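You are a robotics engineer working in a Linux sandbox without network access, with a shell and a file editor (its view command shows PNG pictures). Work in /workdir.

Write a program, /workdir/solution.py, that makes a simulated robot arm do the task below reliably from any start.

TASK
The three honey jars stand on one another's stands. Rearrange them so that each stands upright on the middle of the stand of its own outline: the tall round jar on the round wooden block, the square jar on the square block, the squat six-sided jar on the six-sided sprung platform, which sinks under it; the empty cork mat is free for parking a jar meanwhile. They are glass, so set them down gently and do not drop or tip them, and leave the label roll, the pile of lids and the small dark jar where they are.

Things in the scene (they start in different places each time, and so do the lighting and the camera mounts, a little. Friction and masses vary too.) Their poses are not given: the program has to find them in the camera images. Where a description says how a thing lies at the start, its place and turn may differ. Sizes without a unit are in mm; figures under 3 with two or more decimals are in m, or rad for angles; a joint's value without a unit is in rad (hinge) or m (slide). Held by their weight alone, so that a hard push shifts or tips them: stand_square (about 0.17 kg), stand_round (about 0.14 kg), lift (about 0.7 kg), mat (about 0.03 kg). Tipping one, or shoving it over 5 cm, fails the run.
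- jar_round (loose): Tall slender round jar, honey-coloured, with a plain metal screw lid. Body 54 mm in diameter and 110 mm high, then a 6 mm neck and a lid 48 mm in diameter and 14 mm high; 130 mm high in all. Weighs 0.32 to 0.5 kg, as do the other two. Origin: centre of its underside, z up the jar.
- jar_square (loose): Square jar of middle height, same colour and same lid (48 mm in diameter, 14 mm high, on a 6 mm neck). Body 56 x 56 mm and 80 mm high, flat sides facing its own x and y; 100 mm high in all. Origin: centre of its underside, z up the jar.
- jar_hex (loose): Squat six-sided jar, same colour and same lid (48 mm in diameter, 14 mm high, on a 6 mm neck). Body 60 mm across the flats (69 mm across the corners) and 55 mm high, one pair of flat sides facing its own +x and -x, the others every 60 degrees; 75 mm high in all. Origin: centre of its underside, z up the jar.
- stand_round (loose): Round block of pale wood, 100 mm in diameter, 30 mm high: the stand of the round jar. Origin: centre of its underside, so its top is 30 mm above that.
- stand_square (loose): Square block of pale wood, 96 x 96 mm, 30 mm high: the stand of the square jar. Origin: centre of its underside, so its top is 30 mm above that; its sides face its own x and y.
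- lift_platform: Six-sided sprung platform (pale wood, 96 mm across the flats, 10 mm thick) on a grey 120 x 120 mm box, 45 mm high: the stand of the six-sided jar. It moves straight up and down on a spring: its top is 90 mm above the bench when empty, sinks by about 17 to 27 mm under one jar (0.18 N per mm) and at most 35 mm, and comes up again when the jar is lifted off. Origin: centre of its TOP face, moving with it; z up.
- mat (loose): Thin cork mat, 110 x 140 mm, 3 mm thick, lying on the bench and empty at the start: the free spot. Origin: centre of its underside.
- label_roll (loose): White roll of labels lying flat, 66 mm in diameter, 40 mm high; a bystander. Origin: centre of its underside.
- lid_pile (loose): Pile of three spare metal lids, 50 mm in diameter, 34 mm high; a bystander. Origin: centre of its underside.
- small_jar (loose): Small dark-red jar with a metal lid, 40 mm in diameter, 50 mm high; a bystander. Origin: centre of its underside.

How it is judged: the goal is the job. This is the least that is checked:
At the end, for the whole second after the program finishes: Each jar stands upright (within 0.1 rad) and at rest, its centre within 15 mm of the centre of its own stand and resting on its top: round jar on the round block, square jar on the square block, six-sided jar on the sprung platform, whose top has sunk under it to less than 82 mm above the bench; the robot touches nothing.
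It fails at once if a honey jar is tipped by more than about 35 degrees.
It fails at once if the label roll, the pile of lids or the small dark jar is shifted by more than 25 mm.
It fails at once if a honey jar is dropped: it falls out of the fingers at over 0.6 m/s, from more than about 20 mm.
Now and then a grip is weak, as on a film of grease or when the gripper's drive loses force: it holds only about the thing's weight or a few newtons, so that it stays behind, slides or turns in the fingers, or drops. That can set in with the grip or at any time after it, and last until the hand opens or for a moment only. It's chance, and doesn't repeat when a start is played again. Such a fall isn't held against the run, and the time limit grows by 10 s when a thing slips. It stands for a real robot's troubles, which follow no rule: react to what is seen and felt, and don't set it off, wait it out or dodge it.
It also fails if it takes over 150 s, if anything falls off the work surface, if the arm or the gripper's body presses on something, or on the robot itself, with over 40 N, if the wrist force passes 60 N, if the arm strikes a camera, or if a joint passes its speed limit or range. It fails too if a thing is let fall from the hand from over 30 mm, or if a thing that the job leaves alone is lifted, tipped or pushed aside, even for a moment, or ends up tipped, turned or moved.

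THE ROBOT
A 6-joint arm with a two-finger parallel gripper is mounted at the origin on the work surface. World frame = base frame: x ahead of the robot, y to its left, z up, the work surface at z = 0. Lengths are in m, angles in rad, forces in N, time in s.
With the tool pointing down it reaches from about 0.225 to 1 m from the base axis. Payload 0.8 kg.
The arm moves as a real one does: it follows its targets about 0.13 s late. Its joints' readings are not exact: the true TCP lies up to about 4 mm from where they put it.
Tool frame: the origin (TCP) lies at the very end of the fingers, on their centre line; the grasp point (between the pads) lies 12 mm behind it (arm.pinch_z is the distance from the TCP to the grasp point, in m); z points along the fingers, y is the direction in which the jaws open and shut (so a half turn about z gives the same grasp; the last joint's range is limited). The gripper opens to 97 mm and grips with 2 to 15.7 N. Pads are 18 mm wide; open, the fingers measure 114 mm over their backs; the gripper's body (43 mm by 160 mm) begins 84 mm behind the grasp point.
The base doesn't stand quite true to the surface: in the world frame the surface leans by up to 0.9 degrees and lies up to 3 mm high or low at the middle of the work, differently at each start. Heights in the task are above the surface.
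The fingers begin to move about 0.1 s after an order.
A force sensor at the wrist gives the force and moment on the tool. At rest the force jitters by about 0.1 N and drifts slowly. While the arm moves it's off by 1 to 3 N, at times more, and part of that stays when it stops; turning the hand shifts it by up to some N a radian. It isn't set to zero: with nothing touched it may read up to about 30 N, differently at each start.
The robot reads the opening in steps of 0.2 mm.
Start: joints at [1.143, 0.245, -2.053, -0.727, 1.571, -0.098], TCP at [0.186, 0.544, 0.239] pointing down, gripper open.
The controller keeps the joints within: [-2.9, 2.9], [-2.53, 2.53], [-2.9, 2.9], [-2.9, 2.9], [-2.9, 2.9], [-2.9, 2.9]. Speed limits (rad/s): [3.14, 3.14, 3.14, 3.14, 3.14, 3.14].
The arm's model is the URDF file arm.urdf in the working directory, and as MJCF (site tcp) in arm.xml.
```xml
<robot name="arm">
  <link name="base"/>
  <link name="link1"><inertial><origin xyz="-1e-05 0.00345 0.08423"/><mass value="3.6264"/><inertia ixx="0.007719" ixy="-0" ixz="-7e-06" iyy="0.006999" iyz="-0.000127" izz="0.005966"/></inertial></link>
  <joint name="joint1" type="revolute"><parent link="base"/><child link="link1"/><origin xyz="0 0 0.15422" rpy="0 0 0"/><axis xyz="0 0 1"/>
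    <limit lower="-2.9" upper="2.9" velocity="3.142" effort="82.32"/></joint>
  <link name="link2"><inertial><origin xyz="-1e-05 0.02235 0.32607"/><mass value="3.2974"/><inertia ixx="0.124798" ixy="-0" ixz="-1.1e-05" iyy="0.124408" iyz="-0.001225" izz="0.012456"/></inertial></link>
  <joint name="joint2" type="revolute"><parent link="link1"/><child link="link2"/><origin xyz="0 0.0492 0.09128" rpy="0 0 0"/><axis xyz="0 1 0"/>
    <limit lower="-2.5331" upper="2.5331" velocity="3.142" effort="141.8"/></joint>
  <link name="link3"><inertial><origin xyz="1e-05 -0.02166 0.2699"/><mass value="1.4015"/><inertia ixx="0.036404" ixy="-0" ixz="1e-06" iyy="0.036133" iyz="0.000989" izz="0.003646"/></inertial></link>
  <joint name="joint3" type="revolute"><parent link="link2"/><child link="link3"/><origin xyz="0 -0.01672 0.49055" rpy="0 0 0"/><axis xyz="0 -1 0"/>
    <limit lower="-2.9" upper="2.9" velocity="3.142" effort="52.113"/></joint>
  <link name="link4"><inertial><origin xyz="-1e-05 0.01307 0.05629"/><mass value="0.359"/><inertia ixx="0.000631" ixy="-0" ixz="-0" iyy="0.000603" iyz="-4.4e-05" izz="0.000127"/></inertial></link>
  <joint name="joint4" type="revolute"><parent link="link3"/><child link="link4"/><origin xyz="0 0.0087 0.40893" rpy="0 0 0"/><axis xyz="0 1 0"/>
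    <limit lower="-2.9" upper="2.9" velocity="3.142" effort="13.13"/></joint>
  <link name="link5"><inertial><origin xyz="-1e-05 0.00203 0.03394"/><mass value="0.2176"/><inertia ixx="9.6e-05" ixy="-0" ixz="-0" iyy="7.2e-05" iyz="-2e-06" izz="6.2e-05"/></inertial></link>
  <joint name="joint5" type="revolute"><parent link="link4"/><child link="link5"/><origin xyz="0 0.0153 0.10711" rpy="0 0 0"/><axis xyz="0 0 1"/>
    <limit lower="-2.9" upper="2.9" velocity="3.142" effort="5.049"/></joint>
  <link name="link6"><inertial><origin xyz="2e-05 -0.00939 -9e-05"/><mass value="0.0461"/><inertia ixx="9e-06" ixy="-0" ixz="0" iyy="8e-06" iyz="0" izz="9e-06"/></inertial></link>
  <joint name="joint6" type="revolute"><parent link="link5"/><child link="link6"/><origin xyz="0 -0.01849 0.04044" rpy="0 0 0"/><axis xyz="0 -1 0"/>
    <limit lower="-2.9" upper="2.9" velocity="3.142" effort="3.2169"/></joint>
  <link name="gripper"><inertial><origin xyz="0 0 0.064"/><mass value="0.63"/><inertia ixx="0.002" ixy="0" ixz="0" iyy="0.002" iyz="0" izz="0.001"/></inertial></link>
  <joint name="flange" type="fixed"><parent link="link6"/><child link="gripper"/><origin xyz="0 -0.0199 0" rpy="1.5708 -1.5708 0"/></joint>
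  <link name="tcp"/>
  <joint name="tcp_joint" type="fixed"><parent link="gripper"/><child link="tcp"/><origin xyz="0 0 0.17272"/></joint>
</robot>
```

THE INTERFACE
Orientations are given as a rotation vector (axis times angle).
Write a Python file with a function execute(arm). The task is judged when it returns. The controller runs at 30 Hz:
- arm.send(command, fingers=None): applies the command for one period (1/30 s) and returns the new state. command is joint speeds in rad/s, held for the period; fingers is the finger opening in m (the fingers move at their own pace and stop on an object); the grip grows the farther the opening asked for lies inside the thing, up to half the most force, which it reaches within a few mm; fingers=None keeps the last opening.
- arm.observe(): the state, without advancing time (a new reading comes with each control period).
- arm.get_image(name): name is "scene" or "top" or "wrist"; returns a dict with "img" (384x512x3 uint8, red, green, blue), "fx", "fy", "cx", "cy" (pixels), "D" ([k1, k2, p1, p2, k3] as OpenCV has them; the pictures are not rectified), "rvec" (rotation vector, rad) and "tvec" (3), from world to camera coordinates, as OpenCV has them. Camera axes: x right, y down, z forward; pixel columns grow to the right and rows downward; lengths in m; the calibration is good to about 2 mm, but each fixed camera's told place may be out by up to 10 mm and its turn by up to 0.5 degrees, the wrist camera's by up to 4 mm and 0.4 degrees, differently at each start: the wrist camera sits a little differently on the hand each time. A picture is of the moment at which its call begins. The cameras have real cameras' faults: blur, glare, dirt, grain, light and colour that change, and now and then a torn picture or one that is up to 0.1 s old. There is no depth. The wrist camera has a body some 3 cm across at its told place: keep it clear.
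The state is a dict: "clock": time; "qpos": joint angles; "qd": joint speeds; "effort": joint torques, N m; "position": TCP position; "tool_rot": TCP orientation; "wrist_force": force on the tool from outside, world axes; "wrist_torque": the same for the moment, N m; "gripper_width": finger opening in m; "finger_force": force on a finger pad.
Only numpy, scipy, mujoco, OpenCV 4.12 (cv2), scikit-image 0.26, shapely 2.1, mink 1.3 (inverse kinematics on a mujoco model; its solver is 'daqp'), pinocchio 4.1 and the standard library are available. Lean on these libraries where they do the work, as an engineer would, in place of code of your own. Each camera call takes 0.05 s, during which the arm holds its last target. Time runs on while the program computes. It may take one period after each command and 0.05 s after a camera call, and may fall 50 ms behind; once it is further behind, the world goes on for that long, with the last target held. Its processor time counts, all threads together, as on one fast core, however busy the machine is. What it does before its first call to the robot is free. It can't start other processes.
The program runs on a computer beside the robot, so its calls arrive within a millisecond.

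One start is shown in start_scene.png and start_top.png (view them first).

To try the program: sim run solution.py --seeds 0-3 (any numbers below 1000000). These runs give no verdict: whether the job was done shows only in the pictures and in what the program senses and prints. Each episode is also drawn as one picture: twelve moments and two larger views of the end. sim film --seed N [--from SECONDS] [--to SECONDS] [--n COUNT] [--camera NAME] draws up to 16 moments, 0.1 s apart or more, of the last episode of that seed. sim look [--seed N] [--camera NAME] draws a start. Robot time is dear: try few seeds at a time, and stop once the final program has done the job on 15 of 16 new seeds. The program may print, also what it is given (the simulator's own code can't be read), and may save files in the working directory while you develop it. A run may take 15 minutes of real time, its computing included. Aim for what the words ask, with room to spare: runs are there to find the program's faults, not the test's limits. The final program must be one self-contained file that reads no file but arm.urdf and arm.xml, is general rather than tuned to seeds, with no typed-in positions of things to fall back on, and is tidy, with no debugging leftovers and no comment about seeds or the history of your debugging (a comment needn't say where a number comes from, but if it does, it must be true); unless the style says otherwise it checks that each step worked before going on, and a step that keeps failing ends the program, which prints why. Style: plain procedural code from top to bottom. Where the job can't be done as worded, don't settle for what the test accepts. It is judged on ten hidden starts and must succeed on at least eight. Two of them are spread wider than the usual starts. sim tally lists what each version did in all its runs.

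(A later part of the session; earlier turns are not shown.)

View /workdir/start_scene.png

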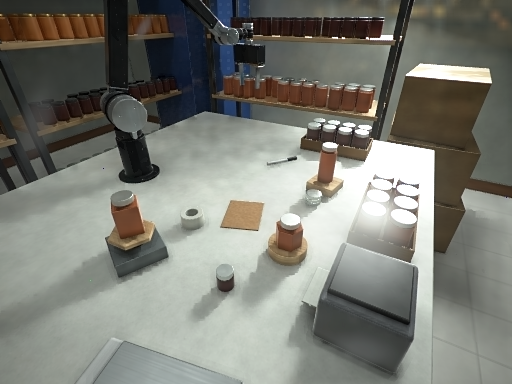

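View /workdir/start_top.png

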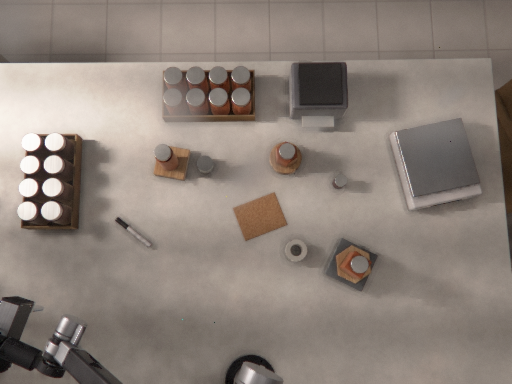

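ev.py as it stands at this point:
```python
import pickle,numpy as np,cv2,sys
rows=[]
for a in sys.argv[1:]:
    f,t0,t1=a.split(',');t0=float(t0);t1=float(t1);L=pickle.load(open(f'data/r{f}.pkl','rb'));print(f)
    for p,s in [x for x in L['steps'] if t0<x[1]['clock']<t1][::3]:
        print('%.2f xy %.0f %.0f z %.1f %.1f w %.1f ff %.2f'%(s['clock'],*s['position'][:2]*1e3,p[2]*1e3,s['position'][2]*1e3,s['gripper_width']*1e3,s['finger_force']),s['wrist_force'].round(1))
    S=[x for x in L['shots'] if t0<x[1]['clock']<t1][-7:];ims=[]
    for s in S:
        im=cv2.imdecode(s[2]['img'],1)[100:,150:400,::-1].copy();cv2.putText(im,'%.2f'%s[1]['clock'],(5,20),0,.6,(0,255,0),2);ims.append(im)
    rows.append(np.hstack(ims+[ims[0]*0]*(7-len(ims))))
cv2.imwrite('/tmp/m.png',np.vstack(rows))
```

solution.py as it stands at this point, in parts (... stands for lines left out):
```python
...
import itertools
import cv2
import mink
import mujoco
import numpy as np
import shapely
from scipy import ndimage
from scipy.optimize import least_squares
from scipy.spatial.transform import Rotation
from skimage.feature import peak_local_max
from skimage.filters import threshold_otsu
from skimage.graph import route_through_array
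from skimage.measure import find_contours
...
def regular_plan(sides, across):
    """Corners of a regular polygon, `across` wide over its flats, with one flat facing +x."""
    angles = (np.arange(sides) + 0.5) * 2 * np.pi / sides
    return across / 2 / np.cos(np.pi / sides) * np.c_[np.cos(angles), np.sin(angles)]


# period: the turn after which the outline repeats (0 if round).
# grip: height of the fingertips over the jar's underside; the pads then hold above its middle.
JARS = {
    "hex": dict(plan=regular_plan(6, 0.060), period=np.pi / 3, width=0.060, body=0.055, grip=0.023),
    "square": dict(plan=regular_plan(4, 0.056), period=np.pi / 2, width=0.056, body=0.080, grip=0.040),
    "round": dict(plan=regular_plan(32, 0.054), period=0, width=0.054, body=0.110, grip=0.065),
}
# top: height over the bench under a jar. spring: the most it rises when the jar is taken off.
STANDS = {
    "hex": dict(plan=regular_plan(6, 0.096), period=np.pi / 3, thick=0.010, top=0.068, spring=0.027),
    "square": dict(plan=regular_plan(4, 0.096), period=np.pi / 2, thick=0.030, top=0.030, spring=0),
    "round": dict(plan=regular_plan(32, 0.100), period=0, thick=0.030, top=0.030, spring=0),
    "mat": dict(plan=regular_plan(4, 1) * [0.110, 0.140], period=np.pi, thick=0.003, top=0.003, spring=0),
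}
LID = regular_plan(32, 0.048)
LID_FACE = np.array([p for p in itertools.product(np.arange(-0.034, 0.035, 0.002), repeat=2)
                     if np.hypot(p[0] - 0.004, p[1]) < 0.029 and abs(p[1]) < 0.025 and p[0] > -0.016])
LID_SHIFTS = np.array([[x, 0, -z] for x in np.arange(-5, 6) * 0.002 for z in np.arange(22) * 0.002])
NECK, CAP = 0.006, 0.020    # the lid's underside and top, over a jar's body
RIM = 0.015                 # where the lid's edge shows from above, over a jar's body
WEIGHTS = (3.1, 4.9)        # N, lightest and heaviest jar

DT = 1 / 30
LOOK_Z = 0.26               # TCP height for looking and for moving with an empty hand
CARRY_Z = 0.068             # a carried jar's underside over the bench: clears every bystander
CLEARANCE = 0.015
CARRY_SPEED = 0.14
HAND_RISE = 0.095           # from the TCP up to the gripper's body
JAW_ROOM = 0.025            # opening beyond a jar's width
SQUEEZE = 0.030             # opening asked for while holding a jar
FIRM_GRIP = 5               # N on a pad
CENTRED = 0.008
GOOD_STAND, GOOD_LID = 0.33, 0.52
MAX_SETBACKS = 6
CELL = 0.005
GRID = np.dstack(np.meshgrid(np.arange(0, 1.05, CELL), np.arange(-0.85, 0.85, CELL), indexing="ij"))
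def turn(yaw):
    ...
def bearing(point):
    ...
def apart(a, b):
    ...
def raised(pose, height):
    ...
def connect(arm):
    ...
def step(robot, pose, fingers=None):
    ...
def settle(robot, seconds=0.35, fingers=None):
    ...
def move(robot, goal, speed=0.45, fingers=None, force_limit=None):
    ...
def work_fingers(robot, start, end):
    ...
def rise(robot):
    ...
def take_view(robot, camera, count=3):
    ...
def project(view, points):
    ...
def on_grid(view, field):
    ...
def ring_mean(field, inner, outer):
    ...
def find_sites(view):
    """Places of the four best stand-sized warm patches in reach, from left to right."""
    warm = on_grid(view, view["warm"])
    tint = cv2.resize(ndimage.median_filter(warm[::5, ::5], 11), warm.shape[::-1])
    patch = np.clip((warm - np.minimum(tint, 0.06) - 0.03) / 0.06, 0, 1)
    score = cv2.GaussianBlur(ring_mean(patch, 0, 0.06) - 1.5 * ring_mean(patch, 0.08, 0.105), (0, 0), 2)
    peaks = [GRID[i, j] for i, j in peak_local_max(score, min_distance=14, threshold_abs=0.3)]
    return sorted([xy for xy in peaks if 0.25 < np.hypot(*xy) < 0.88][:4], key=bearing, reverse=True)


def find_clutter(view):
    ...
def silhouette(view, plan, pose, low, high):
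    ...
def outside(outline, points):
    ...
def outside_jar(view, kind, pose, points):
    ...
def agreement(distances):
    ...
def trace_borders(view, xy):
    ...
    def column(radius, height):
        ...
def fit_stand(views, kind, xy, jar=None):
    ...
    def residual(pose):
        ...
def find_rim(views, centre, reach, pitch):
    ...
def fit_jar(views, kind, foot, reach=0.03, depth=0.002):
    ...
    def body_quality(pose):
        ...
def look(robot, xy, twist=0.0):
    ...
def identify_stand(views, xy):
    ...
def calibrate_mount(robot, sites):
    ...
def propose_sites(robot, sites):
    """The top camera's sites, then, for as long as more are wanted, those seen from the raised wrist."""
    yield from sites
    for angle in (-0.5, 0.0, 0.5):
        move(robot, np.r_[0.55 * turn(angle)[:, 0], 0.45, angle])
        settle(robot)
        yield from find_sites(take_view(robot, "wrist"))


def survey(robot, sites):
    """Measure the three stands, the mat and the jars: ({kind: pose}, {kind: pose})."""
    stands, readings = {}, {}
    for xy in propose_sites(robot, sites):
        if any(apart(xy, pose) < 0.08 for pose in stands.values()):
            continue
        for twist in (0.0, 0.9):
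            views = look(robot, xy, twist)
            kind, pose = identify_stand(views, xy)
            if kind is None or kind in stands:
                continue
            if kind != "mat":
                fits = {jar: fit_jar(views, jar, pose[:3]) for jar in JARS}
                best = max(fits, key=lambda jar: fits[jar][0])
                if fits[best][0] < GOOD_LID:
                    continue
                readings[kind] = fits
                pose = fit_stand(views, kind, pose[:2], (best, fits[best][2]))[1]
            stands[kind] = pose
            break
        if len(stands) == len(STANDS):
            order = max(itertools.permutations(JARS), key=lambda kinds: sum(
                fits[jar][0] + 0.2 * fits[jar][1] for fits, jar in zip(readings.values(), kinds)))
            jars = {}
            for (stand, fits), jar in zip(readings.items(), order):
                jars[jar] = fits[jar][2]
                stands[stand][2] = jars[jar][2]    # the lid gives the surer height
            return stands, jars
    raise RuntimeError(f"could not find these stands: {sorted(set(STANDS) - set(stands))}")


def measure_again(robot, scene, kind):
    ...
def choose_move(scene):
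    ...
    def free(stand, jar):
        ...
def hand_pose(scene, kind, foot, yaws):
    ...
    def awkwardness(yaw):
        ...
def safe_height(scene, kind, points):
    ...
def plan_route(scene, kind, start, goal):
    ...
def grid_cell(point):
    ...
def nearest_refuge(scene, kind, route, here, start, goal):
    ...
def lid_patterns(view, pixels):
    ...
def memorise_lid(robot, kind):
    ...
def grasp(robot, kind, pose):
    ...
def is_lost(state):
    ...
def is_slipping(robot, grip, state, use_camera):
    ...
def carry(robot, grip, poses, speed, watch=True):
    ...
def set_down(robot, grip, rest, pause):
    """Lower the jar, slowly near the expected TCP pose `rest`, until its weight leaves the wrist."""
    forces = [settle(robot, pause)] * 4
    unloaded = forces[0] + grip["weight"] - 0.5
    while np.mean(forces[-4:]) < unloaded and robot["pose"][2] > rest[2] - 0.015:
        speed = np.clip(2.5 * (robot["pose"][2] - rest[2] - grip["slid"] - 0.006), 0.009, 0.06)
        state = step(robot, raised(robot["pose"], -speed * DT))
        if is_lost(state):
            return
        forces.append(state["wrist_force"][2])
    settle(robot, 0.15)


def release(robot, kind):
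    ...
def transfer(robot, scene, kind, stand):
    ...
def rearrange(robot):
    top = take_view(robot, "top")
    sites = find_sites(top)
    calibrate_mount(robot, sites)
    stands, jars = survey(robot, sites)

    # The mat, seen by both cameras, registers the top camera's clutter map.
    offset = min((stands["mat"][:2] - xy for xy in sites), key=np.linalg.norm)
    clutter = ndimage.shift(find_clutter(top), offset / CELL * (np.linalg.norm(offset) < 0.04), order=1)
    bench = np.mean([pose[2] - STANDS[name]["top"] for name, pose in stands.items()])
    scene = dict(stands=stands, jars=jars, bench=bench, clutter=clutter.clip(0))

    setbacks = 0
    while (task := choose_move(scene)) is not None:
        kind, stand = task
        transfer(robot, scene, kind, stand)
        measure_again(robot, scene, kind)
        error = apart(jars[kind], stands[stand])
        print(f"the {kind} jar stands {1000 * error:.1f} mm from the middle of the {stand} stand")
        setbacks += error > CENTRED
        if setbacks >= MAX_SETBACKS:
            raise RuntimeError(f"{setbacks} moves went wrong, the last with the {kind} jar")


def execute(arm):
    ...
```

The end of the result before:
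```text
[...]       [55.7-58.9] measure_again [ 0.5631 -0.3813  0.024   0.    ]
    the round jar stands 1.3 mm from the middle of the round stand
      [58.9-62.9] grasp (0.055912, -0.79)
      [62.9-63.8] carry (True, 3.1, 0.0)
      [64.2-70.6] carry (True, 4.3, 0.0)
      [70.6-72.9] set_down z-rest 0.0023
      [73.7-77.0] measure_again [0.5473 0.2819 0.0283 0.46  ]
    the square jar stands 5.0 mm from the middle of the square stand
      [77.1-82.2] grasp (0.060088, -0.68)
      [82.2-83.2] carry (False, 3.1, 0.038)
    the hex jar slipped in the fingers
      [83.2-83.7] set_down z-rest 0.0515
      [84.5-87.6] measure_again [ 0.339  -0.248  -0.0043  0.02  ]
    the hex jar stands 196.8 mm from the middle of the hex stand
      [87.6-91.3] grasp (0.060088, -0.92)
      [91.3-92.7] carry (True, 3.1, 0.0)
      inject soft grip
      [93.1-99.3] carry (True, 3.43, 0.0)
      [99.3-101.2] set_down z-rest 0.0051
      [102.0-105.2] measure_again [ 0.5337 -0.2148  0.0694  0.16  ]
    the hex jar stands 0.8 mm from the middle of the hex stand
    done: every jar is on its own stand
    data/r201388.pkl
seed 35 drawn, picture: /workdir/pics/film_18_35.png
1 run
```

```bash
cd /workdir; python ev.py 201388,82.0,84.3 201388,62.3,64.5 201388,69.5,73.4
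```

View /tmp/m.png

```text
201388
82.01 xy 339 -248 z 19.4 19.9 w 60.1 ff 7.83 [-3.4  0.1 -1.1]
82.26 xy 339 -248 z 19.9 19.9 w 60.1 ff 7.83 [-3.5  0.1 -1.3]
82.36 xy 339 -248 z 23.9 19.9 w 60.1 ff 7.83 [-3.4  0.1 -1. ]
82.51 xy 337 -247 z 30.7 22.4 w 60.1 ff 7.83 [-3.   0.1 -4.9]
82.61 xy 338 -247 z 37.7 28.0 w 60.1 ff 7.83 [-3.3  0.3 -5. ]
82.76 xy 339 -248 z 44.7 39.2 w 60.1 ff 7.83 [-3.3 -0.1 -3.7]
82.86 xy 339 -248 z 51.7 44.4 w 60.1 ff 7.83 [-4.3  0.  -4.6]
83.01 xy 338 -248 z 58.7 53.8 w 60.1 ff 7.83 [-3.5 -0.3 -3.6]
83.11 xy 338 -247 z 65.7 58.5 w 59.9 ff 7.85 [-3.   0.9 -3.1]
83.21 xy 338 -248 z 70.4 64.9 w 47.8 ff 7.82 [-3.7 -0.1 -2.6]
83.31 xy 339 -248 z 70.4 70.3 w 47.1 ff 7.85 [-4.   0.2 -3. ]
83.41 xy 339 -248 z 68.9 71.2 w 46.6 ff 7.85 [-3.8  0.5 -2. ]
83.51 xy 339 -248 z 67.7 71.3 w 46.6 ff 7.85 [-3.7  0.6 -1.9]
83.61 xy 340 -249 z 67.1 71.5 w 46.2 ff 10.79 [-4.8  2.2  6.7]
83.71 xy 341 -250 z 67.1 71.2 w 46.4 ff 12.85 [-5.   2.8 10.7]
83.81 xy 341 -250 z 67.1 71.1 w 46.4 ff 12.80 [-4.8  2.7 10.4]
83.91 xy 341 -250 z 67.1 70.9 w 47.8 ff 0.42 [-3.  -0.1 -2. ]
84.01 xy 340 -250 z 67.1 70.1 w 55.2 ff 0.00 [-3.6  0.3 -1. ]
84.11 xy 340 -249 z 67.1 69.2 w 63.8 ff 0.00 [-3.4  0.3 -0.7]
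84.21 xy 340 -249 z 67.1 68.6 w 72.6 ff 0.00 [-3.3  0.6 -0.7]
201388
62.33 xy 528 -211 z 104.0 104.8 w 64.7 ff 0.00 [-3.4  0.2 -0.7]
62.43 xy 528 -211 z 104.0 104.8 w 57.5 ff 0.23 [-3.4  0.4 -0.8]
62.53 xy 528 -211 z 104.0 104.8 w 56.4 ff 7.76 [-3.5  0.3 -0.7]
62.63 xy 528 -211 z 104.0 104.8 w 55.9 ff 7.89 [-3.7  0.2 -0.7]
62.73 xy 528 -211 z 104.0 104.8 w 55.9 ff 7.85 [-3.4  0.2 -0.8]
62.98 xy 528 -211 z 106.7 104.8 w 55.9 ff 7.85 [-3.4  0.1 -0.7]
63.08 xy 528 -211 z 113.0 104.4 w 55.9 ff 7.85 [-2.2  0.  -0.4]
63.23 xy 526 -209 z 120.0 108.4 w 55.9 ff 7.85 [-2.5  0.4 -1.7]
63.33 xy 524 -209 z 127.0 114.4 w 55.9 ff 7.84 [-3.3 -0.4 -3.1]
63.48 xy 525 -209 z 134.0 125.0 w 55.9 ff 7.83 [-3.8  0.1 -5.4]
63.58 xy 526 -210 z 141.0 131.4 w 55.9 ff 7.83 [-3.1  0.6 -6.1]
63.73 xy 528 -211 z 145.8 141.3 w 55.9 ff 7.83 [-3.7 -0.4 -4.9]
63.88 xy 528 -211 z 146.0 146.3 w 55.9 ff 7.83 [-3.5 -0.5 -4.5]
63.98 xy 528 -211 z 146.0 146.6 w 55.9 ff 7.83 [-3.5 -0.1 -5.4]
64.08 xy 528 -211 z 146.0 146.5 w 55.9 ff 7.83 [-3.5 -0.  -5. ]
64.18 xy 528 -211 z 146.0 146.5 w 55.9 ff 7.83 [-3.6  0.1 -5.1]
64.28 xy 528 -211 z 146.0 146.5 w 55.9 ff 7.83 [-3.6  0.  -5. ]
64.38 xy 528 -210 z 146.0 146.5 w 55.9 ff 7.83 [-3.6 -0.3 -4.9]
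201388
69.53 xy 450 255 z 104.7 105.5 w 55.9 ff 7.83 [-2.   0.2 -5.7]
69.63 xy 457 261 z 104.7 105.1 w 55.9 ff 7.83 [-3.5 -0.5 -4.5]
69.78 xy 471 271 z 104.7 105.5 w 55.9 ff 7.83 [-3.7  0.3 -5.6]
69.88 xy 480 275 z 104.7 105.1 w 55.9 ff 7.83 [-4.   0.3 -4.4]
70.03 xy 496 282 z 104.7 105.5 w 55.9 ff 7.83 [-2.3 -0.5 -3.5]
70.13 xy 505 283 z 104.7 105.1 w 55.9 ff 7.83 [-3.5  0.1 -5.4]
70.28 xy 524 282 z 104.7 105.6 w 55.9 ff 7.83 [-2.9  0.9 -4.7]
70.38 xy 532 281 z 104.7 105.3 w 55.9 ff 7.83 [-3.2 -0.1 -5.4]
70.53 xy 541 280 z 104.7 105.4 w 55.9 ff 7.83 [-2.6 -0.4 -4.9]
70.68 xy 543 280 z 104.7 105.3 w 55.9 ff 7.83 [-3.4 -0.2 -4.9]
70.78 xy 543 280 z 104.7 105.3 w 55.9 ff 7.83 [-3.5  0.  -5.1]
70.88 xy 543 280 z 104.7 105.4 w 55.9 ff 7.83 [-3.6 -0.1 -5. ]
70.98 xy 543 280 z 98.7 104.8 w 55.9 ff 7.83 [-3.8  0.1 -4.5]
71.08 xy 544 280 z 93.4 101.1 w 55.9 ff 7.83 [-3.6  0.  -4.4]
71.18 xy 545 281 z 89.2 96.0 w 55.9 ff 7.83 [-3.2 -0.2 -5.3]
71.28 xy 546 281 z 86.0 91.9 w 55.9 ff 7.83 [-2.7  0.1 -5.4]
71.38 xy 546 281 z 83.5 88.9 w 55.9 ff 7.83 [-3.3  0.1 -4.9]
71.48 xy 545 281 z 81.6 85.7 w 55.9 ff 7.83 [-3.5  0.1 -6. ]
71.58 xy 544 280 z 80.2 83.2 w 55.9 ff 7.83 [-3.5  0.  -5.2]
71.68 xy 544 280 z 79.1 81.5 w 55.9 ff 7.83 [-3.3  0.1 -4.8]
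71.78 xy 544 280 z 78.1 80.2 w 55.9 ff 7.83 [-3.4 -0.  -5. ]
71.88 xy 544 280 z 77.2 79.2 w 55.9 ff 7.83 [-3.5 -0.  -5. ]
71.98 xy 544 280 z 76.3 78.3 w 55.9 ff 7.83 [-3.4 -0.1 -4.9]
72.08 xy 544 280 z 75.4 77.3 w 55.9 ff 7.83 [-3.1  0.2 -4.5]
72.18 xy 544 280 z 74.5 76.4 w 55.9 ff 7.83 [-3.   0.1 -4.9]
72.28 xy 544 280 z 73.6 75.4 w 55.9 ff 7.83 [-3.3 -0.1 -5. ]
72.38 xy 544 280 z 72.7 74.5 w 55.9 ff 7.83 [-3.2  0.  -4.7]
72.48 xy 544 280 z 71.8 73.6 w 55.9 ff 7.83 [-3.5 -0.1 -5. ]
72.58 xy 544 280 z 70.9 72.7 w 55.9 ff 7.83 [-3.5 -0.1 -4.9]
72.68 xy 544 280 z 70.0 71.8 w 55.9 ff 7.83 [-3.3 -0.2 -4.7]
72.78 xy 544 280 z 69.1 71.6 w 55.9 ff 7.85 [-4.6 -0.6  1.4]
72.88 xy 544 280 z 69.1 71.6 w 55.9 ff 7.87 [-5.4 -1.2  5. ]
72.98 xy 545 281 z 69.1 71.6 w 55.9 ff 7.87 [-5.5 -1.2  5.7]
73.08 xy 545 281 z 69.1 71.6 w 55.9 ff 7.87 [-5.4 -1.2  5.5]
73.18 xy 544 280 z 69.1 70.8 w 59.2 ff 0.00 [-3.1  0.2 -0.4]
73.28 xy 544 280 z 69.1 70.3 w 65.0 ff 0.00 [-3.3 -0.1 -0.7]
73.38 xy 544 280 z 69.1 70.2 w 70.8 ff 0.00 [-3.4 -0.2 -0.8]
```

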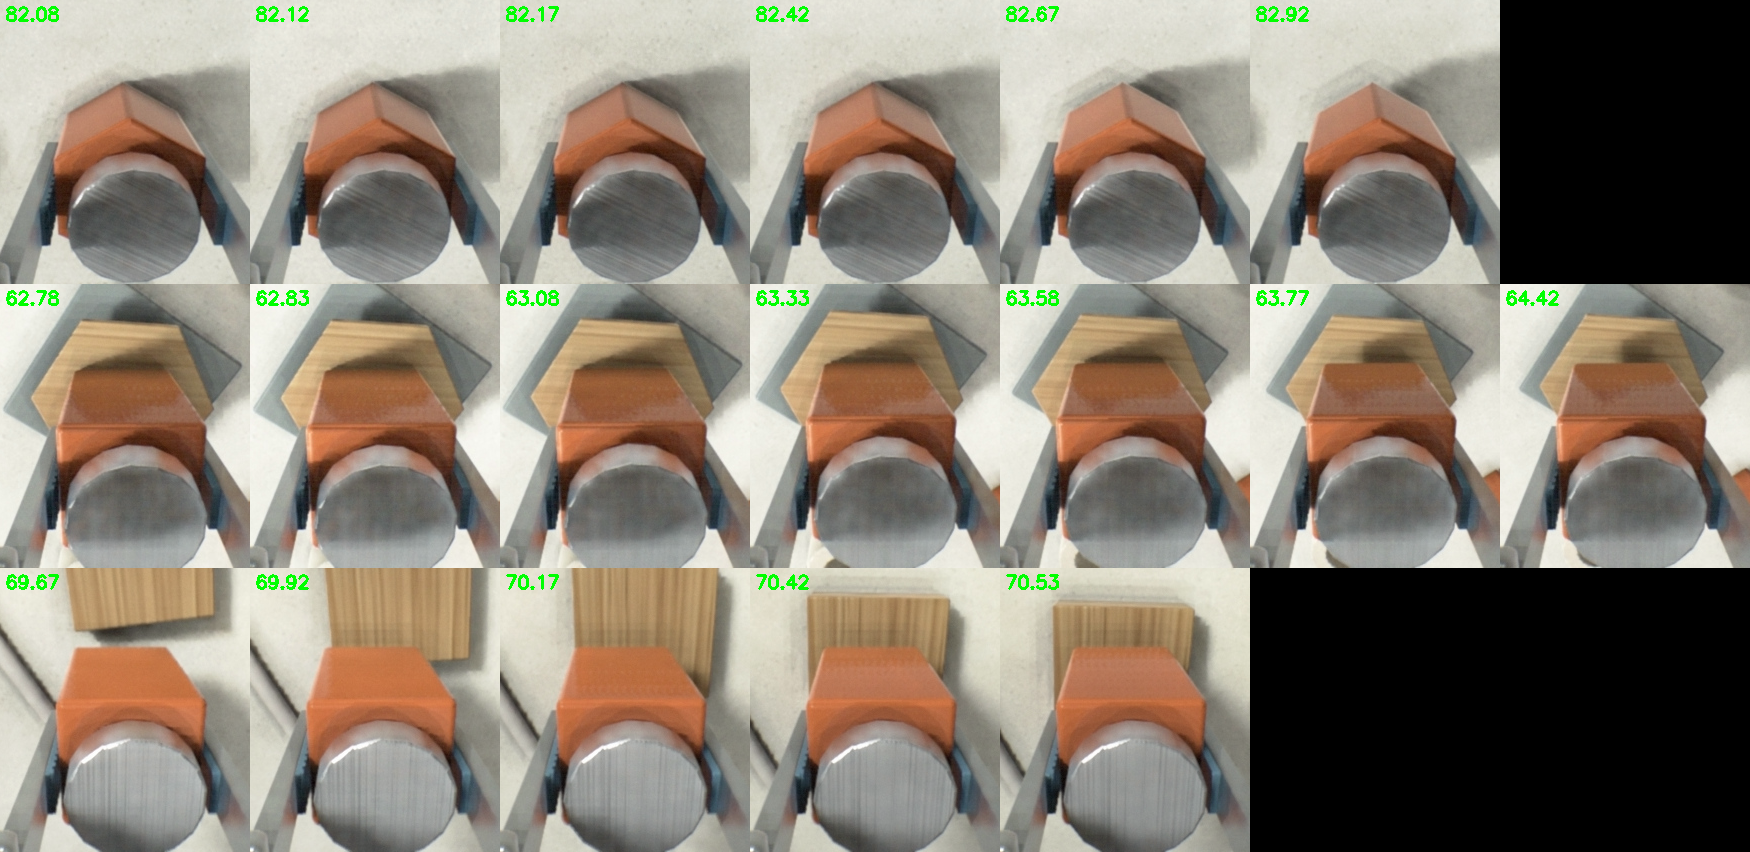

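```bash
cd /workdir; python - <<'E'
s=open('solution.py').read()
def rep(a,b):
    global s
    assert s.count(a)==1,(s.count(a),a);s=s.replace(a,b)
rep("grip=0.065","grip=0.068");rep("CARRY_Z = 0.068 ","CARRY_Z = 0.070 ")
rep("0.006), 0.009, 0.06)","0.006), 0.007, 0.06)")
rep("[settle(robot, pause)] * 4","[settle(robot, pause)] * 3");rep("np.mean(forces[-4:])","np.mean(forces[-3:])")
rep("grip[\"weight\"] - 0.5","grip[\"weight\"] - 0.2")
rep("in reach, from left to right.","in reach, the best first.")
rep("return sorted([xy for xy in peaks if 0.25 < np.hypot(*xy) < 0.88][:4], key=bearing, reverse=True)","return [xy for xy in peaks if 0.25 < np.hypot(*xy) < 0.88][:4]")
rep("    yield from sites\n","    yield from sorted(sites, key=bearing, reverse=bool(robot[\"pose\"][1] > 0))\n")
rep('''    stands, readings = {}, {}
''','''    stands, readings, tried = {}, {}, []
''')
rep('''        if any(apart(xy, pose) < 0.08 for pose in stands.values()):
            continue
''','''        if any(apart(xy, pose) < 0.08 for pose in stands.values()) or any(apart(xy, t) < 0.02 for t in tried):
            continue
        tried.append(xy)
''')
rep('''print(f"the {kind} jar stands {1000 * error:.1f} mm from the middle of the {stand} stand")''','''print(f"{kind} jar -> {stand}: it stands {1000 * error:.1f} mm from the middle")''')
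rep('''LID = regular_plan(32, 0.048)
LID_FACE''','''LID = regular_plan(32, 0.048)
# Points on and round the part of a held lid that the wrist camera sees, and the slips looked for.
LID_FACE''')
open('solution.py','w').write(s)
E
sed -n 25,75p solution.py; sed -n '/^def carry/,$p' solution.py; sim run solution.py --seeds 100-103
```

```text


def regular_plan(sides, across):
    """Corners of a regular polygon, `across` wide over its flats, with one flat facing +x."""
    angles = (np.arange(sides) + 0.5) * 2 * np.pi / sides
    return across / 2 / np.cos(np.pi / sides) * np.c_[np.cos(angles), np.sin(angles)]


# period: the turn after which the outline repeats (0 if round).
# grip: height of the fingertips over the jar's underside; the pads then hold above its middle.
JARS = {
    "hex": dict(plan=regular_plan(6, 0.060), period=np.pi / 3, width=0.060, body=0.055, grip=0.023),
    "square": dict(plan=regular_plan(4, 0.056), period=np.pi / 2, width=0.056, body=0.080, grip=0.040),
    "round": dict(plan=regular_plan(32, 0.054), period=0, width=0.054, body=0.110, grip=0.068),
}
# top: height over the bench under a jar. spring: the most it rises when the jar is taken off.
STANDS = {
    "hex": dict(plan=regular_plan(6, 0.096), period=np.pi / 3, thick=0.010, top=0.068, spring=0.027),
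    "square": dict(plan=regular_plan(4, 0.096), period=np.pi / 2, thick=0.030, top=0.030, spring=0),
    "round": dict(plan=regular_plan(32, 0.100), period=0, thick=0.030, top=0.030, spring=0),
    "mat": dict(plan=regular_plan(4, 1) * [0.110, 0.140], period=np.pi, thick=0.003, top=0.003, spring=0),
}
LID = regular_plan(32, 0.048)
# Points on and round the part of a held lid that the wrist camera sees, and the slips looked for.
LID_FACE = np.array([p for p in itertools.product(np.arange(-0.034, 0.035, 0.002), repeat=2)
                     if np.hypot(p[0] - 0.004, p[1]) < 0.029 and abs(p[1]) < 0.025 and p[0] > -0.016])
LID_SHIFTS = np.array([[x, 0, -z] for x in np.arange(-5, 6) * 0.002 for z in np.arange(22) * 0.002])
NECK, CAP = 0.006, 0.020    # the lid's underside and top, over a jar's body
RIM = 0.015                 # where the lid's edge shows from above, over a jar's body
WEIGHTS = (3.1, 4.9)        # N, lightest and heaviest jar

DT = 1 / 30
LOOK_Z = 0.26               # TCP height for looking and for moving with an empty hand
CARRY_Z = 0.070             # a carried jar's underside over the bench: clears every bystander
CLEARANCE = 0.015
CARRY_SPEED = 0.14
HAND_RISE = 0.095           # from the TCP up to the gripper's body
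JAW_ROOM = 0.025            # opening beyond a jar's width
SQUEEZE = 0.030             # opening asked for while holding a jar
FIRM_GRIP = 5               # N on a pad
CENTRED = 0.008
GOOD_STAND, GOOD_LID = 0.33, 0.52
MAX_SETBACKS = 6

CELL = 0.005
GRID = np.dstack(np.meshgrid(np.arange(0, 1.05, CELL), np.arange(-0.85, 0.85, CELL), indexing="ij"))


def turn(yaw):
    return np.array([[np.cos(yaw), -np.sin(yaw)], [np.sin(yaw), np.cos(yaw)]])

def carry(robot, grip, poses, speed, watch=True):
    """Take the held jar through `poses`. Stops and returns False if it is lost or, if watched, slips."""
    poses = np.vstack([robot["pose"], poses])
    along = np.r_[0, np.cumsum(np.linalg.norm(np.diff(poses, axis=0) * [1, 1, 1, 0.12], axis=1) + 1e-6)]
    done, pace = 0.0, 0.0
    for tick in itertools.count(1):
        pace = min(pace + 0.4 * DT, speed, np.sqrt(0.8 * (along[-1] - done)))
        done = min(done + pace * DT, along[-1])
        state = step(robot, np.array([np.interp(done, along, axis) for axis in poses.T]))
        arrived = done >= along[-1]
        if is_lost(state) or watch and is_slipping(robot, grip, state, tick % 6 == 0 or arrived):
            return False
        if arrived:
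            return True


def set_down(robot, grip, rest, pause):
    """Lower the jar, slowly near the expected TCP pose `rest`, until its weight leaves the wrist."""
    forces = [settle(robot, pause)] * 3
    unloaded = forces[0] + grip["weight"] - 0.2
    while np.mean(forces[-3:]) < unloaded and robot["pose"][2] > rest[2] - 0.015:
        speed = np.clip(2.5 * (robot["pose"][2] - rest[2] - grip["slid"] - 0.006), 0.007, 0.06)
        state = step(robot, raised(robot["pose"], -speed * DT))
        if is_lost(state):
            return
        forces.append(state["wrist_force"][2])
    settle(robot, 0.15)


def release(robot, kind):
    width = robot["arm"].observe()["gripper_width"]
    work_fingers(robot, width - 0.003, max(width, JARS[kind]["width"]) + JAW_ROOM)
    settle(robot, 0.25)


def transfer(robot, scene, kind, stand):
    """Move a jar to a stand, or, if it slips, to the nearest safe place. Ends with the fingers open."""
    jar, target = scene["jars"][kind], scene["stands"][stand]
    period = JARS[kind]["period"] or 0.1
    start = hand_pose(scene, kind, jar, jar[3] + np.pi / 2 + period * np.arange(-60, 60))
    goal = hand_pose(scene, kind, target, bearing(target) + 0.1 * np.arange(-16, 17))
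    route = plan_route(scene, kind, start, goal)

    grip = grasp(robot, kind, start)
    if grip is None:
        print(f"no firm grip on the {kind} jar")
        release(robot, kind)
        return

    held = carry(robot, grip, route[:1], 0.07)
    if held:
        weight = grip["tare"] - settle(robot, 0.4)
        grip["weight"] = np.clip(weight, *WEIGHTS)
        held = weight > 1.5 and carry(robot, grip, route, CARRY_SPEED)
    if not held:
        print(f"the {kind} jar slipped in the fingers")
        way, goal = nearest_refuge(scene, kind, route, robot["pose"], start, goal)
        if apart(goal, robot["pose"]) > 0.005:
            carry(robot, grip, raised(way, grip["slid"]), CARRY_SPEED, watch=False)
    if not is_lost(robot["arm"].observe()):
        set_down(robot, grip, goal, pause=0.3 if held else 0.13)
    release(robot, kind)


# ---------------------------------------------------------------- the job

def rearrange(robot):
    top = take_view(robot, "top")
    sites = find_sites(top)
    calibrate_mount(robot, sites)
    stands, jars = survey(robot, sites)

    # The mat, seen by both cameras, registers the top camera's clutter map.
    offset = min((stands["mat"][:2] - xy for xy in sites), key=np.linalg.norm)
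    clutter = ndimage.shift(find_clutter(top), offset / CELL * (np.linalg.norm(offset) < 0.04), order=1)
    bench = np.mean([pose[2] - STANDS[name]["top"] for name, pose in stands.items()])
    scene = dict(stands=stands, jars=jars, bench=bench, clutter=clutter.clip(0))

    setbacks = 0
    while (task := choose_move(scene)) is not None:
        kind, stand = task
        transfer(robot, scene, kind, stand)
        measure_again(robot, scene, kind)
        error = apart(jars[kind], stands[stand])
        print(f"{kind} jar -> {stand}: it stands {1000 * error:.1f} mm from the middle")
        setbacks += error > CENTRED
        if setbacks >= MAX_SETBACKS:
            raise RuntimeError(f"{setbacks} moves went wrong, the last with the {kind} jar")


def execute(arm):
    try:
        rearrange(connect(arm))
        print("done: every jar is on its own stand")
    except RuntimeError as reason:
        print(f"stopped: {reason}")
seed 100: ran (93.45 s, 4.23 s of it while the program computed)
  peaks (forces smoothed over 0.04 s; joint_speed as a share of its limit): {'wrist_N': 7.58, 'joint_speed': 0.65}
  printed:
    hex jar -> mat: it stands 1.3 mm from the middle
    round jar -> round: it stands 2.0 mm from the middle
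    square jar -> square: it stands 3.5 mm from the middle
    hex jar -> hex: it stands 1.6 mm from the middle
    done: every jar is on its own stand
seed 101: ran (87.69 s, 4.19 s of it while the program computed)
  peaks (forces smoothed over 0.04 s; joint_speed as a share of its limit): {'wrist_N': 8.84, 'joint_speed': 0.64}
  printed:
    hex jar -> mat: it stands 1.5 mm from the middle
    round jar -> round: it stands 1.5 mm from the middle
    square jar -> square: it stands 3.2 mm from the middle
    hex jar -> hex: it stands 1.1 mm from the middle
    done: every jar is on its own stand
seed 102: ran (86.12 s, 4.27 s of it while the program computed)
  peaks (forces smoothed over 0.04 s; joint_speed as a share of its limit): {'wrist_N': 7.57, 'joint_speed': 0.65}
  printed:
    hex jar -> mat: it stands 1.6 mm from the middle
    round jar -> round: it stands 1.0 mm from the middle
    square jar -> square: it stands 0.9 mm from the middle
    hex jar -> hex: it stands 1.0 mm from the middle
    done: every jar is on its own stand
seed 103: ran (96.31 s, 4.39 s of it while the program computed)
  peaks (forces smoothed over 0.04 s; joint_speed as a share of its limit): {'wrist_N': 6.81, 'joint_speed': 0.65}
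  printed:
    hex jar -> mat: it stands 2.3 mm from the middle
    round jar -> round: it stands 0.9 mm from the middle
    square jar -> square: it stands 0.9 mm from the middle
    hex jar -> hex: it stands 1.2 mm from the middle
    done: every jar is on its own stand
seed 100 drawn, picture: /workdir/pics/film_22_100.png
seed 101 drawn, picture: /workdir/pics/film_22_101.png
seed 102 drawn, picture: /workdir/pics/film_22_102.png
seed 103 drawn, picture: /workdir/pics/film_22_103.png
4 run
```

```bash
cd /workdir; sim run solution.py --seeds 104-109 | grep -v "printed:\|drawn"
```

```text
seed 104: ran (99.52 s, 4.91 s of it while the program computed)
  peaks (forces smoothed over 0.04 s; joint_speed as a share of its limit): {'wrist_N': 7.38, 'joint_speed': 0.64}
    the hex jar slipped in the fingers
    hex jar -> mat: it stands 480.8 mm from the middle
    hex jar -> mat: it stands 2.3 mm from the middle
    round jar -> round: it stands 1.2 mm from the middle
    square jar -> square: it stands 2.2 mm from the middle
    hex jar -> hex: it stands 0.5 mm from the middle
    done: every jar is on its own stand
seed 105: ran (96.27 s, 4.8 s of it while the program computed)
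  peaks (forces smoothed over 0.04 s; joint_speed as a share of its limit): {'wrist_N': 6.76, 'joint_speed': 0.64}
    the hex jar slipped in the fingers
    hex jar -> mat: it stands 271.4 mm from the middle
    hex jar -> mat: it stands 1.2 mm from the middle
    round jar -> round: it stands 0.9 mm from the middle
    square jar -> square: it stands 1.2 mm from the middle
    hex jar -> hex: it stands 1.1 mm from the middle
    done: every jar is on its own stand
seed 106: ran (109.52 s, 5.24 s of it while the program computed)
  peaks (forces smoothed over 0.04 s; joint_speed as a share of its limit): {'wrist_N': 8.29, 'joint_speed': 0.65}
    the hex jar slipped in the fingers
    hex jar -> mat: it stands 282.3 mm from the middle
    hex jar -> mat: it stands 1.2 mm from the middle
    the round jar slipped in the fingers
    round jar -> round: it stands 201.3 mm from the middle
    round jar -> round: it stands 0.9 mm from the middle
    square jar -> square: it stands 1.5 mm from the middle
    hex jar -> hex: it stands 0.3 mm from the middle
    done: every jar is on its own stand
seed 107: ran (89.78 s, 4.28 s of it while the program computed)
  peaks (forces smoothed over 0.04 s; joint_speed as a share of its limit): {'wrist_N': 8.46, 'joint_speed': 0.64}
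    hex jar -> mat: it stands 1.0 mm from the middle
    round jar -> round: it stands 0.4 mm from the middle
    square jar -> square: it stands 2.0 mm from the middle
    hex jar -> hex: it stands 1.2 mm from the middle
    done: every jar is on its own stand
seed 108: ran (91.25 s, 4.32 s of it while the program computed)
  peaks (forces smoothed over 0.04 s; joint_speed as a share of its limit): {'wrist_N': 6.51, 'joint_speed': 0.64}
    hex jar -> mat: it stands 2.4 mm from the middle
    round jar -> round: it stands 0.6 mm from the middle
    square jar -> square: it stands 1.3 mm from the middle
    hex jar -> hex: it stands 0.6 mm from the middle
    done: every jar is on its own stand
seed 109: ran (93.08 s, 4.42 s of it while the program computed)
  peaks (forces smoothed over 0.04 s; joint_speed as a share of its limit): {'wrist_N': 8.03, 'joint_speed': 0.65}
    hex jar -> mat: it stands 1.9 mm from the middle
    the round jar slipped in the fingers
    round jar -> round: it stands 246.3 mm from the middle
    round jar -> round: it stands 3.1 mm from the middle
    square jar -> square: it stands 2.0 mm from the middle
    hex jar -> hex: it stands 1.4 mm from the middle
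    done: every jar is on its own stand
6 run
```

```bash
cd /workdir; sim run solution.py --seeds 110-115 | grep -v "printed:\|drawn"; sim tally solution.py; python -c "
import cv2,glob,numpy as np
ims=[cv2.resize(cv2.imread(glob.glob(f'pics/film_*_{s}.png')[0])[450:675,900:1200][40:200,40:260],None,fx=2,fy=2,interpolation=cv2.INTER_CUBIC) for s in range(100,116)]
cv2.imwrite('/tmp/m.png',np.vstack([np.hstack(ims[i:i+4]) for i in range(0,16,4)]))
ims=[]
for s in range(100,116):
    f=cv2.imread(glob.glob(f'pics/film_*_{s}.png')[0]);a=f[0:225,0:300].astype(int);b=f[450:675,900:1200].astype(int)
    ims.append(cv2.resize(f[675:,600:][90:330,110:490],(440,278)))
cv2.imwrite('/tmp/m2.png',np.vstack([np.hstack(ims[i:i+4]) for i in range(0,16,4)]))
"
```

View /tmp/m.png

```text
seed 110: ran (90.38 s, 4.4 s of it while the program computed)
  peaks (forces smoothed over 0.04 s; joint_speed as a share of its limit): {'wrist_N': 8.26, 'joint_speed': 0.64}
    hex jar -> mat: it stands 1.1 mm from the middle
    round jar -> round: it stands 1.5 mm from the middle
    square jar -> square: it stands 1.2 mm from the middle
    hex jar -> hex: it stands 0.8 mm from the middle
    done: every jar is on its own stand
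seed 111: ran (96.84 s, 4.34 s of it while the program computed)
  peaks (forces smoothed over 0.04 s; joint_speed as a share of its limit): {'wrist_N': 7.26, 'joint_speed': 0.65}
    hex jar -> mat: it stands 1.2 mm from the middle
    round jar -> round: it stands 1.3 mm from the middle
    square jar -> square: it stands 1.9 mm from the middle
    hex jar -> hex: it stands 1.1 mm from the middle
    done: every jar is on its own stand
seed 112: ran (86.61 s, 4.34 s of it while the program computed)
  peaks (forces smoothed over 0.04 s; joint_speed as a share of its limit): {'wrist_N': 6.62, 'joint_speed': 0.64}
    hex jar -> mat: it stands 2.6 mm from the middle
    round jar -> round: it stands 1.0 mm from the middle
    square jar -> square: it stands 2.4 mm from the middle
    hex jar -> hex: it stands 1.6 mm from the middle
    done: every jar is on its own stand
seed 113: ran (95.24 s, 4.24 s of it while the program computed)
  peaks (forces smoothed over 0.04 s; joint_speed as a share of its limit): {'wrist_N': 7.48, 'joint_speed': 0.64}
    hex jar -> mat: it stands 1.3 mm from the middle
    round jar -> round: it stands 1.6 mm from the middle
    square jar -> square: it stands 2.9 mm from the middle
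    hex jar -> hex: it stands 1.6 mm from the middle
    done: every jar is on its own stand
seed 114: ran (95.7 s, 4.32 s of it while the program computed)
  peaks (forces smoothed over 0.04 s; joint_speed as a share of its limit): {'wrist_N': 6.63, 'joint_speed': 0.64}
    hex jar -> mat: it stands 1.4 mm from the middle
    round jar -> round: it stands 2.1 mm from the middle
    square jar -> square: it stands 2.3 mm from the middle
    hex jar -> hex: it stands 0.7 mm from the middle
    done: every jar is on its own stand
seed 115: ran (92.91 s, 4.14 s of it while the program computed)
  peaks (forces smoothed over 0.04 s; joint_speed as a share of its limit): {'wrist_N': 9.05, 'joint_speed': 0.64}
    hex jar -> mat: it stands 1.3 mm from the middle
    round jar -> round: it stands 1.3 mm from the middle
    square jar -> square: it stands 2.3 mm from the middle
    hex jar -> hex: it stands 0.7 mm from the middle
    done: every jar is on its own stand
6 run
version 1, probe.py: 1 runs, on seeds 1; peak wrist force 1 N, highest fall 0 mm, largest shift of a thing to be left alone 0 mm
version 2, probe.py: 5 runs, on seeds 2,5,11,18,28; peak wrist force 1 N, highest fall 0 mm, largest shift of a thing to be left alone 0 mm
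version 3, probe.py: 1 runs, on seeds 3; peak wrist force 13 N, highest fall 0 mm, largest shift of a thing to be left alone 0 mm
version 4, dbg.py: 2 runs, on seeds 0-1; peak wrist force 13 N, highest fall 0 mm, largest shift of a thing to be left alone 0 mm
version 5, dbg.py: 2 runs, on seeds 0-1; peak wrist force 12 N, highest fall 0 mm, largest shift of a thing to be left alone 0 mm
version 6, dbg.py: 6 runs, on seeds 5,11,14,18,28,35; peak wrist force 14 N, highest fall 0 mm, largest shift of a thing to be left alone 0 mm
version 7, dbg_inj.py: 1 runs, on seeds 35; peak wrist force 12 N, highest fall 10 mm, largest shift of a thing to be left alone 0 mm
version 8, solution.py as it stands: 16 runs, on seeds 100-115; peak wrist force 9 N, highest fall 0 mm, largest shift of a thing to be left alone 0 mm
```

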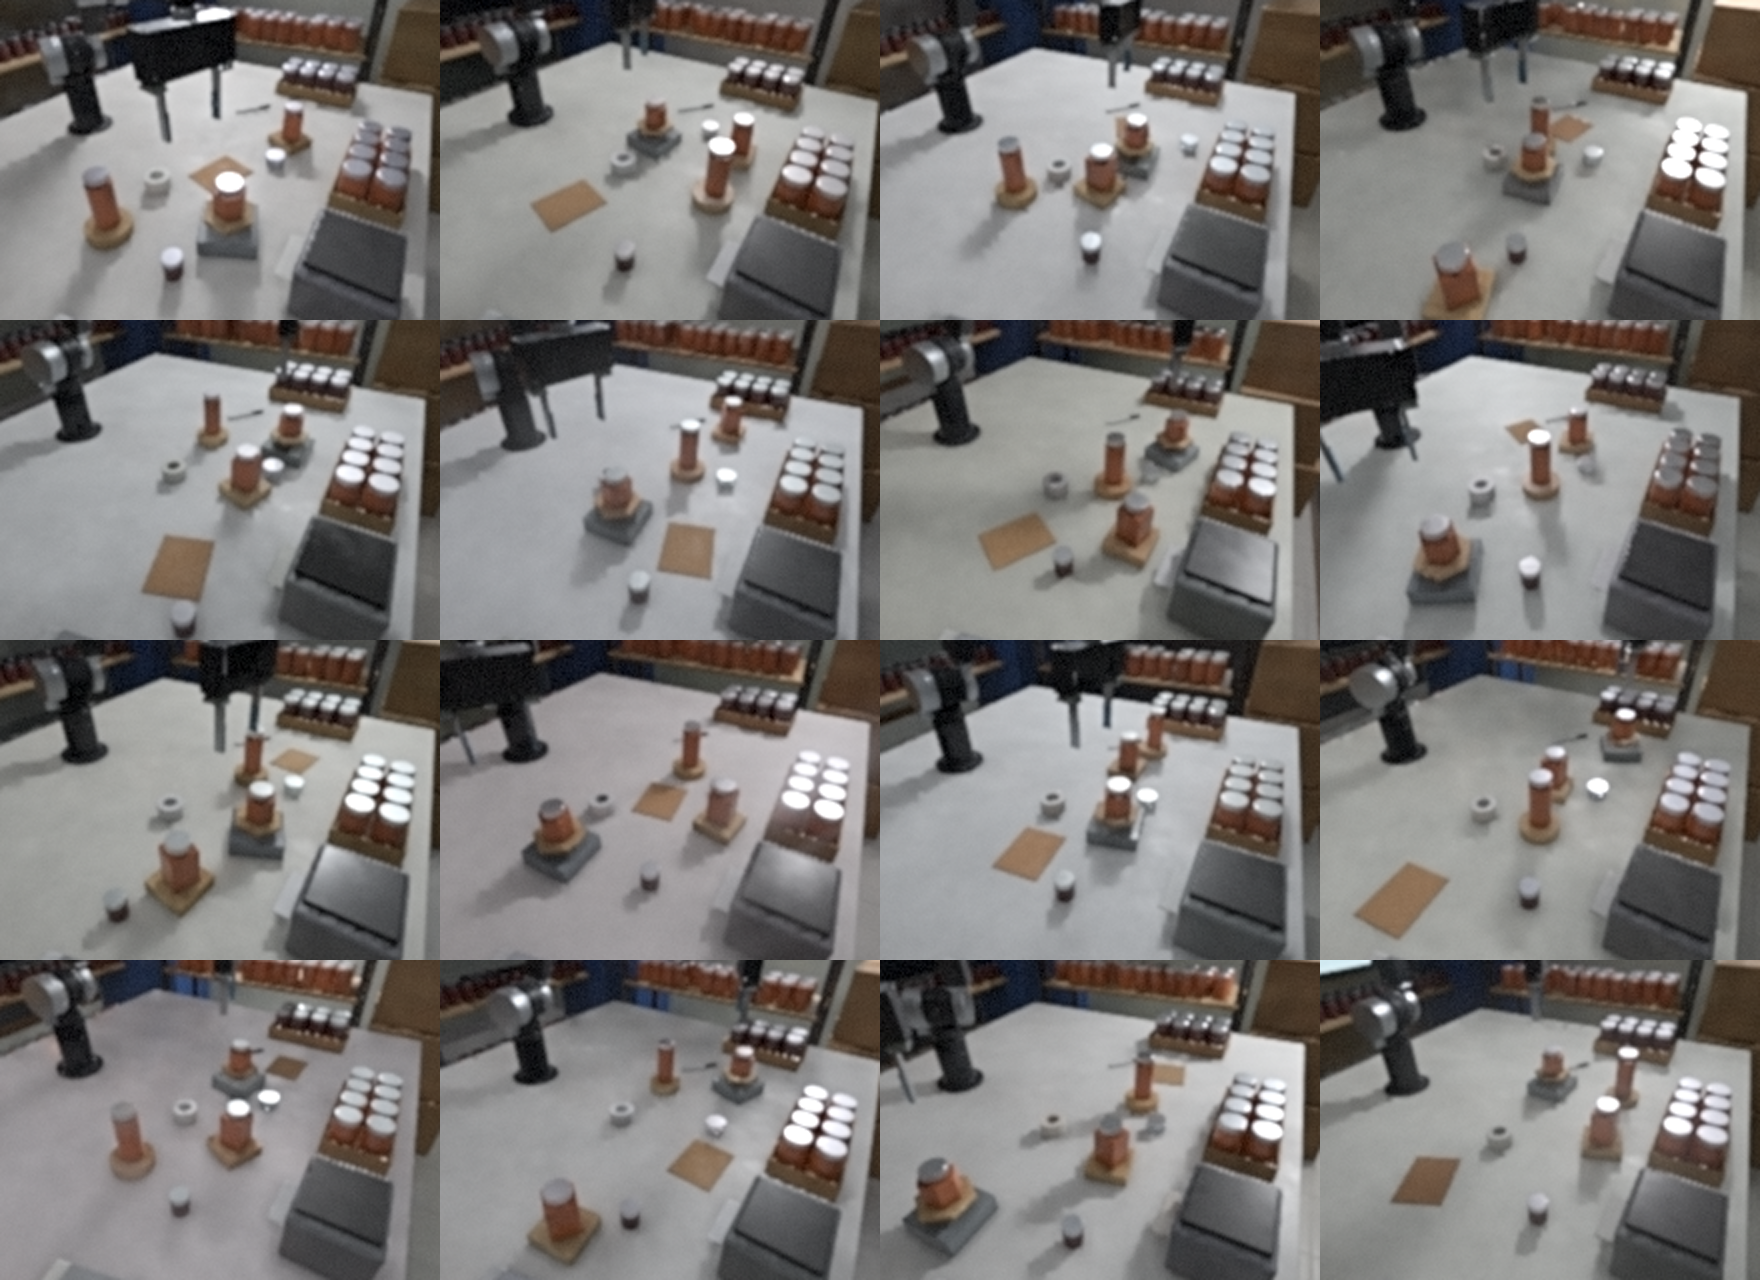

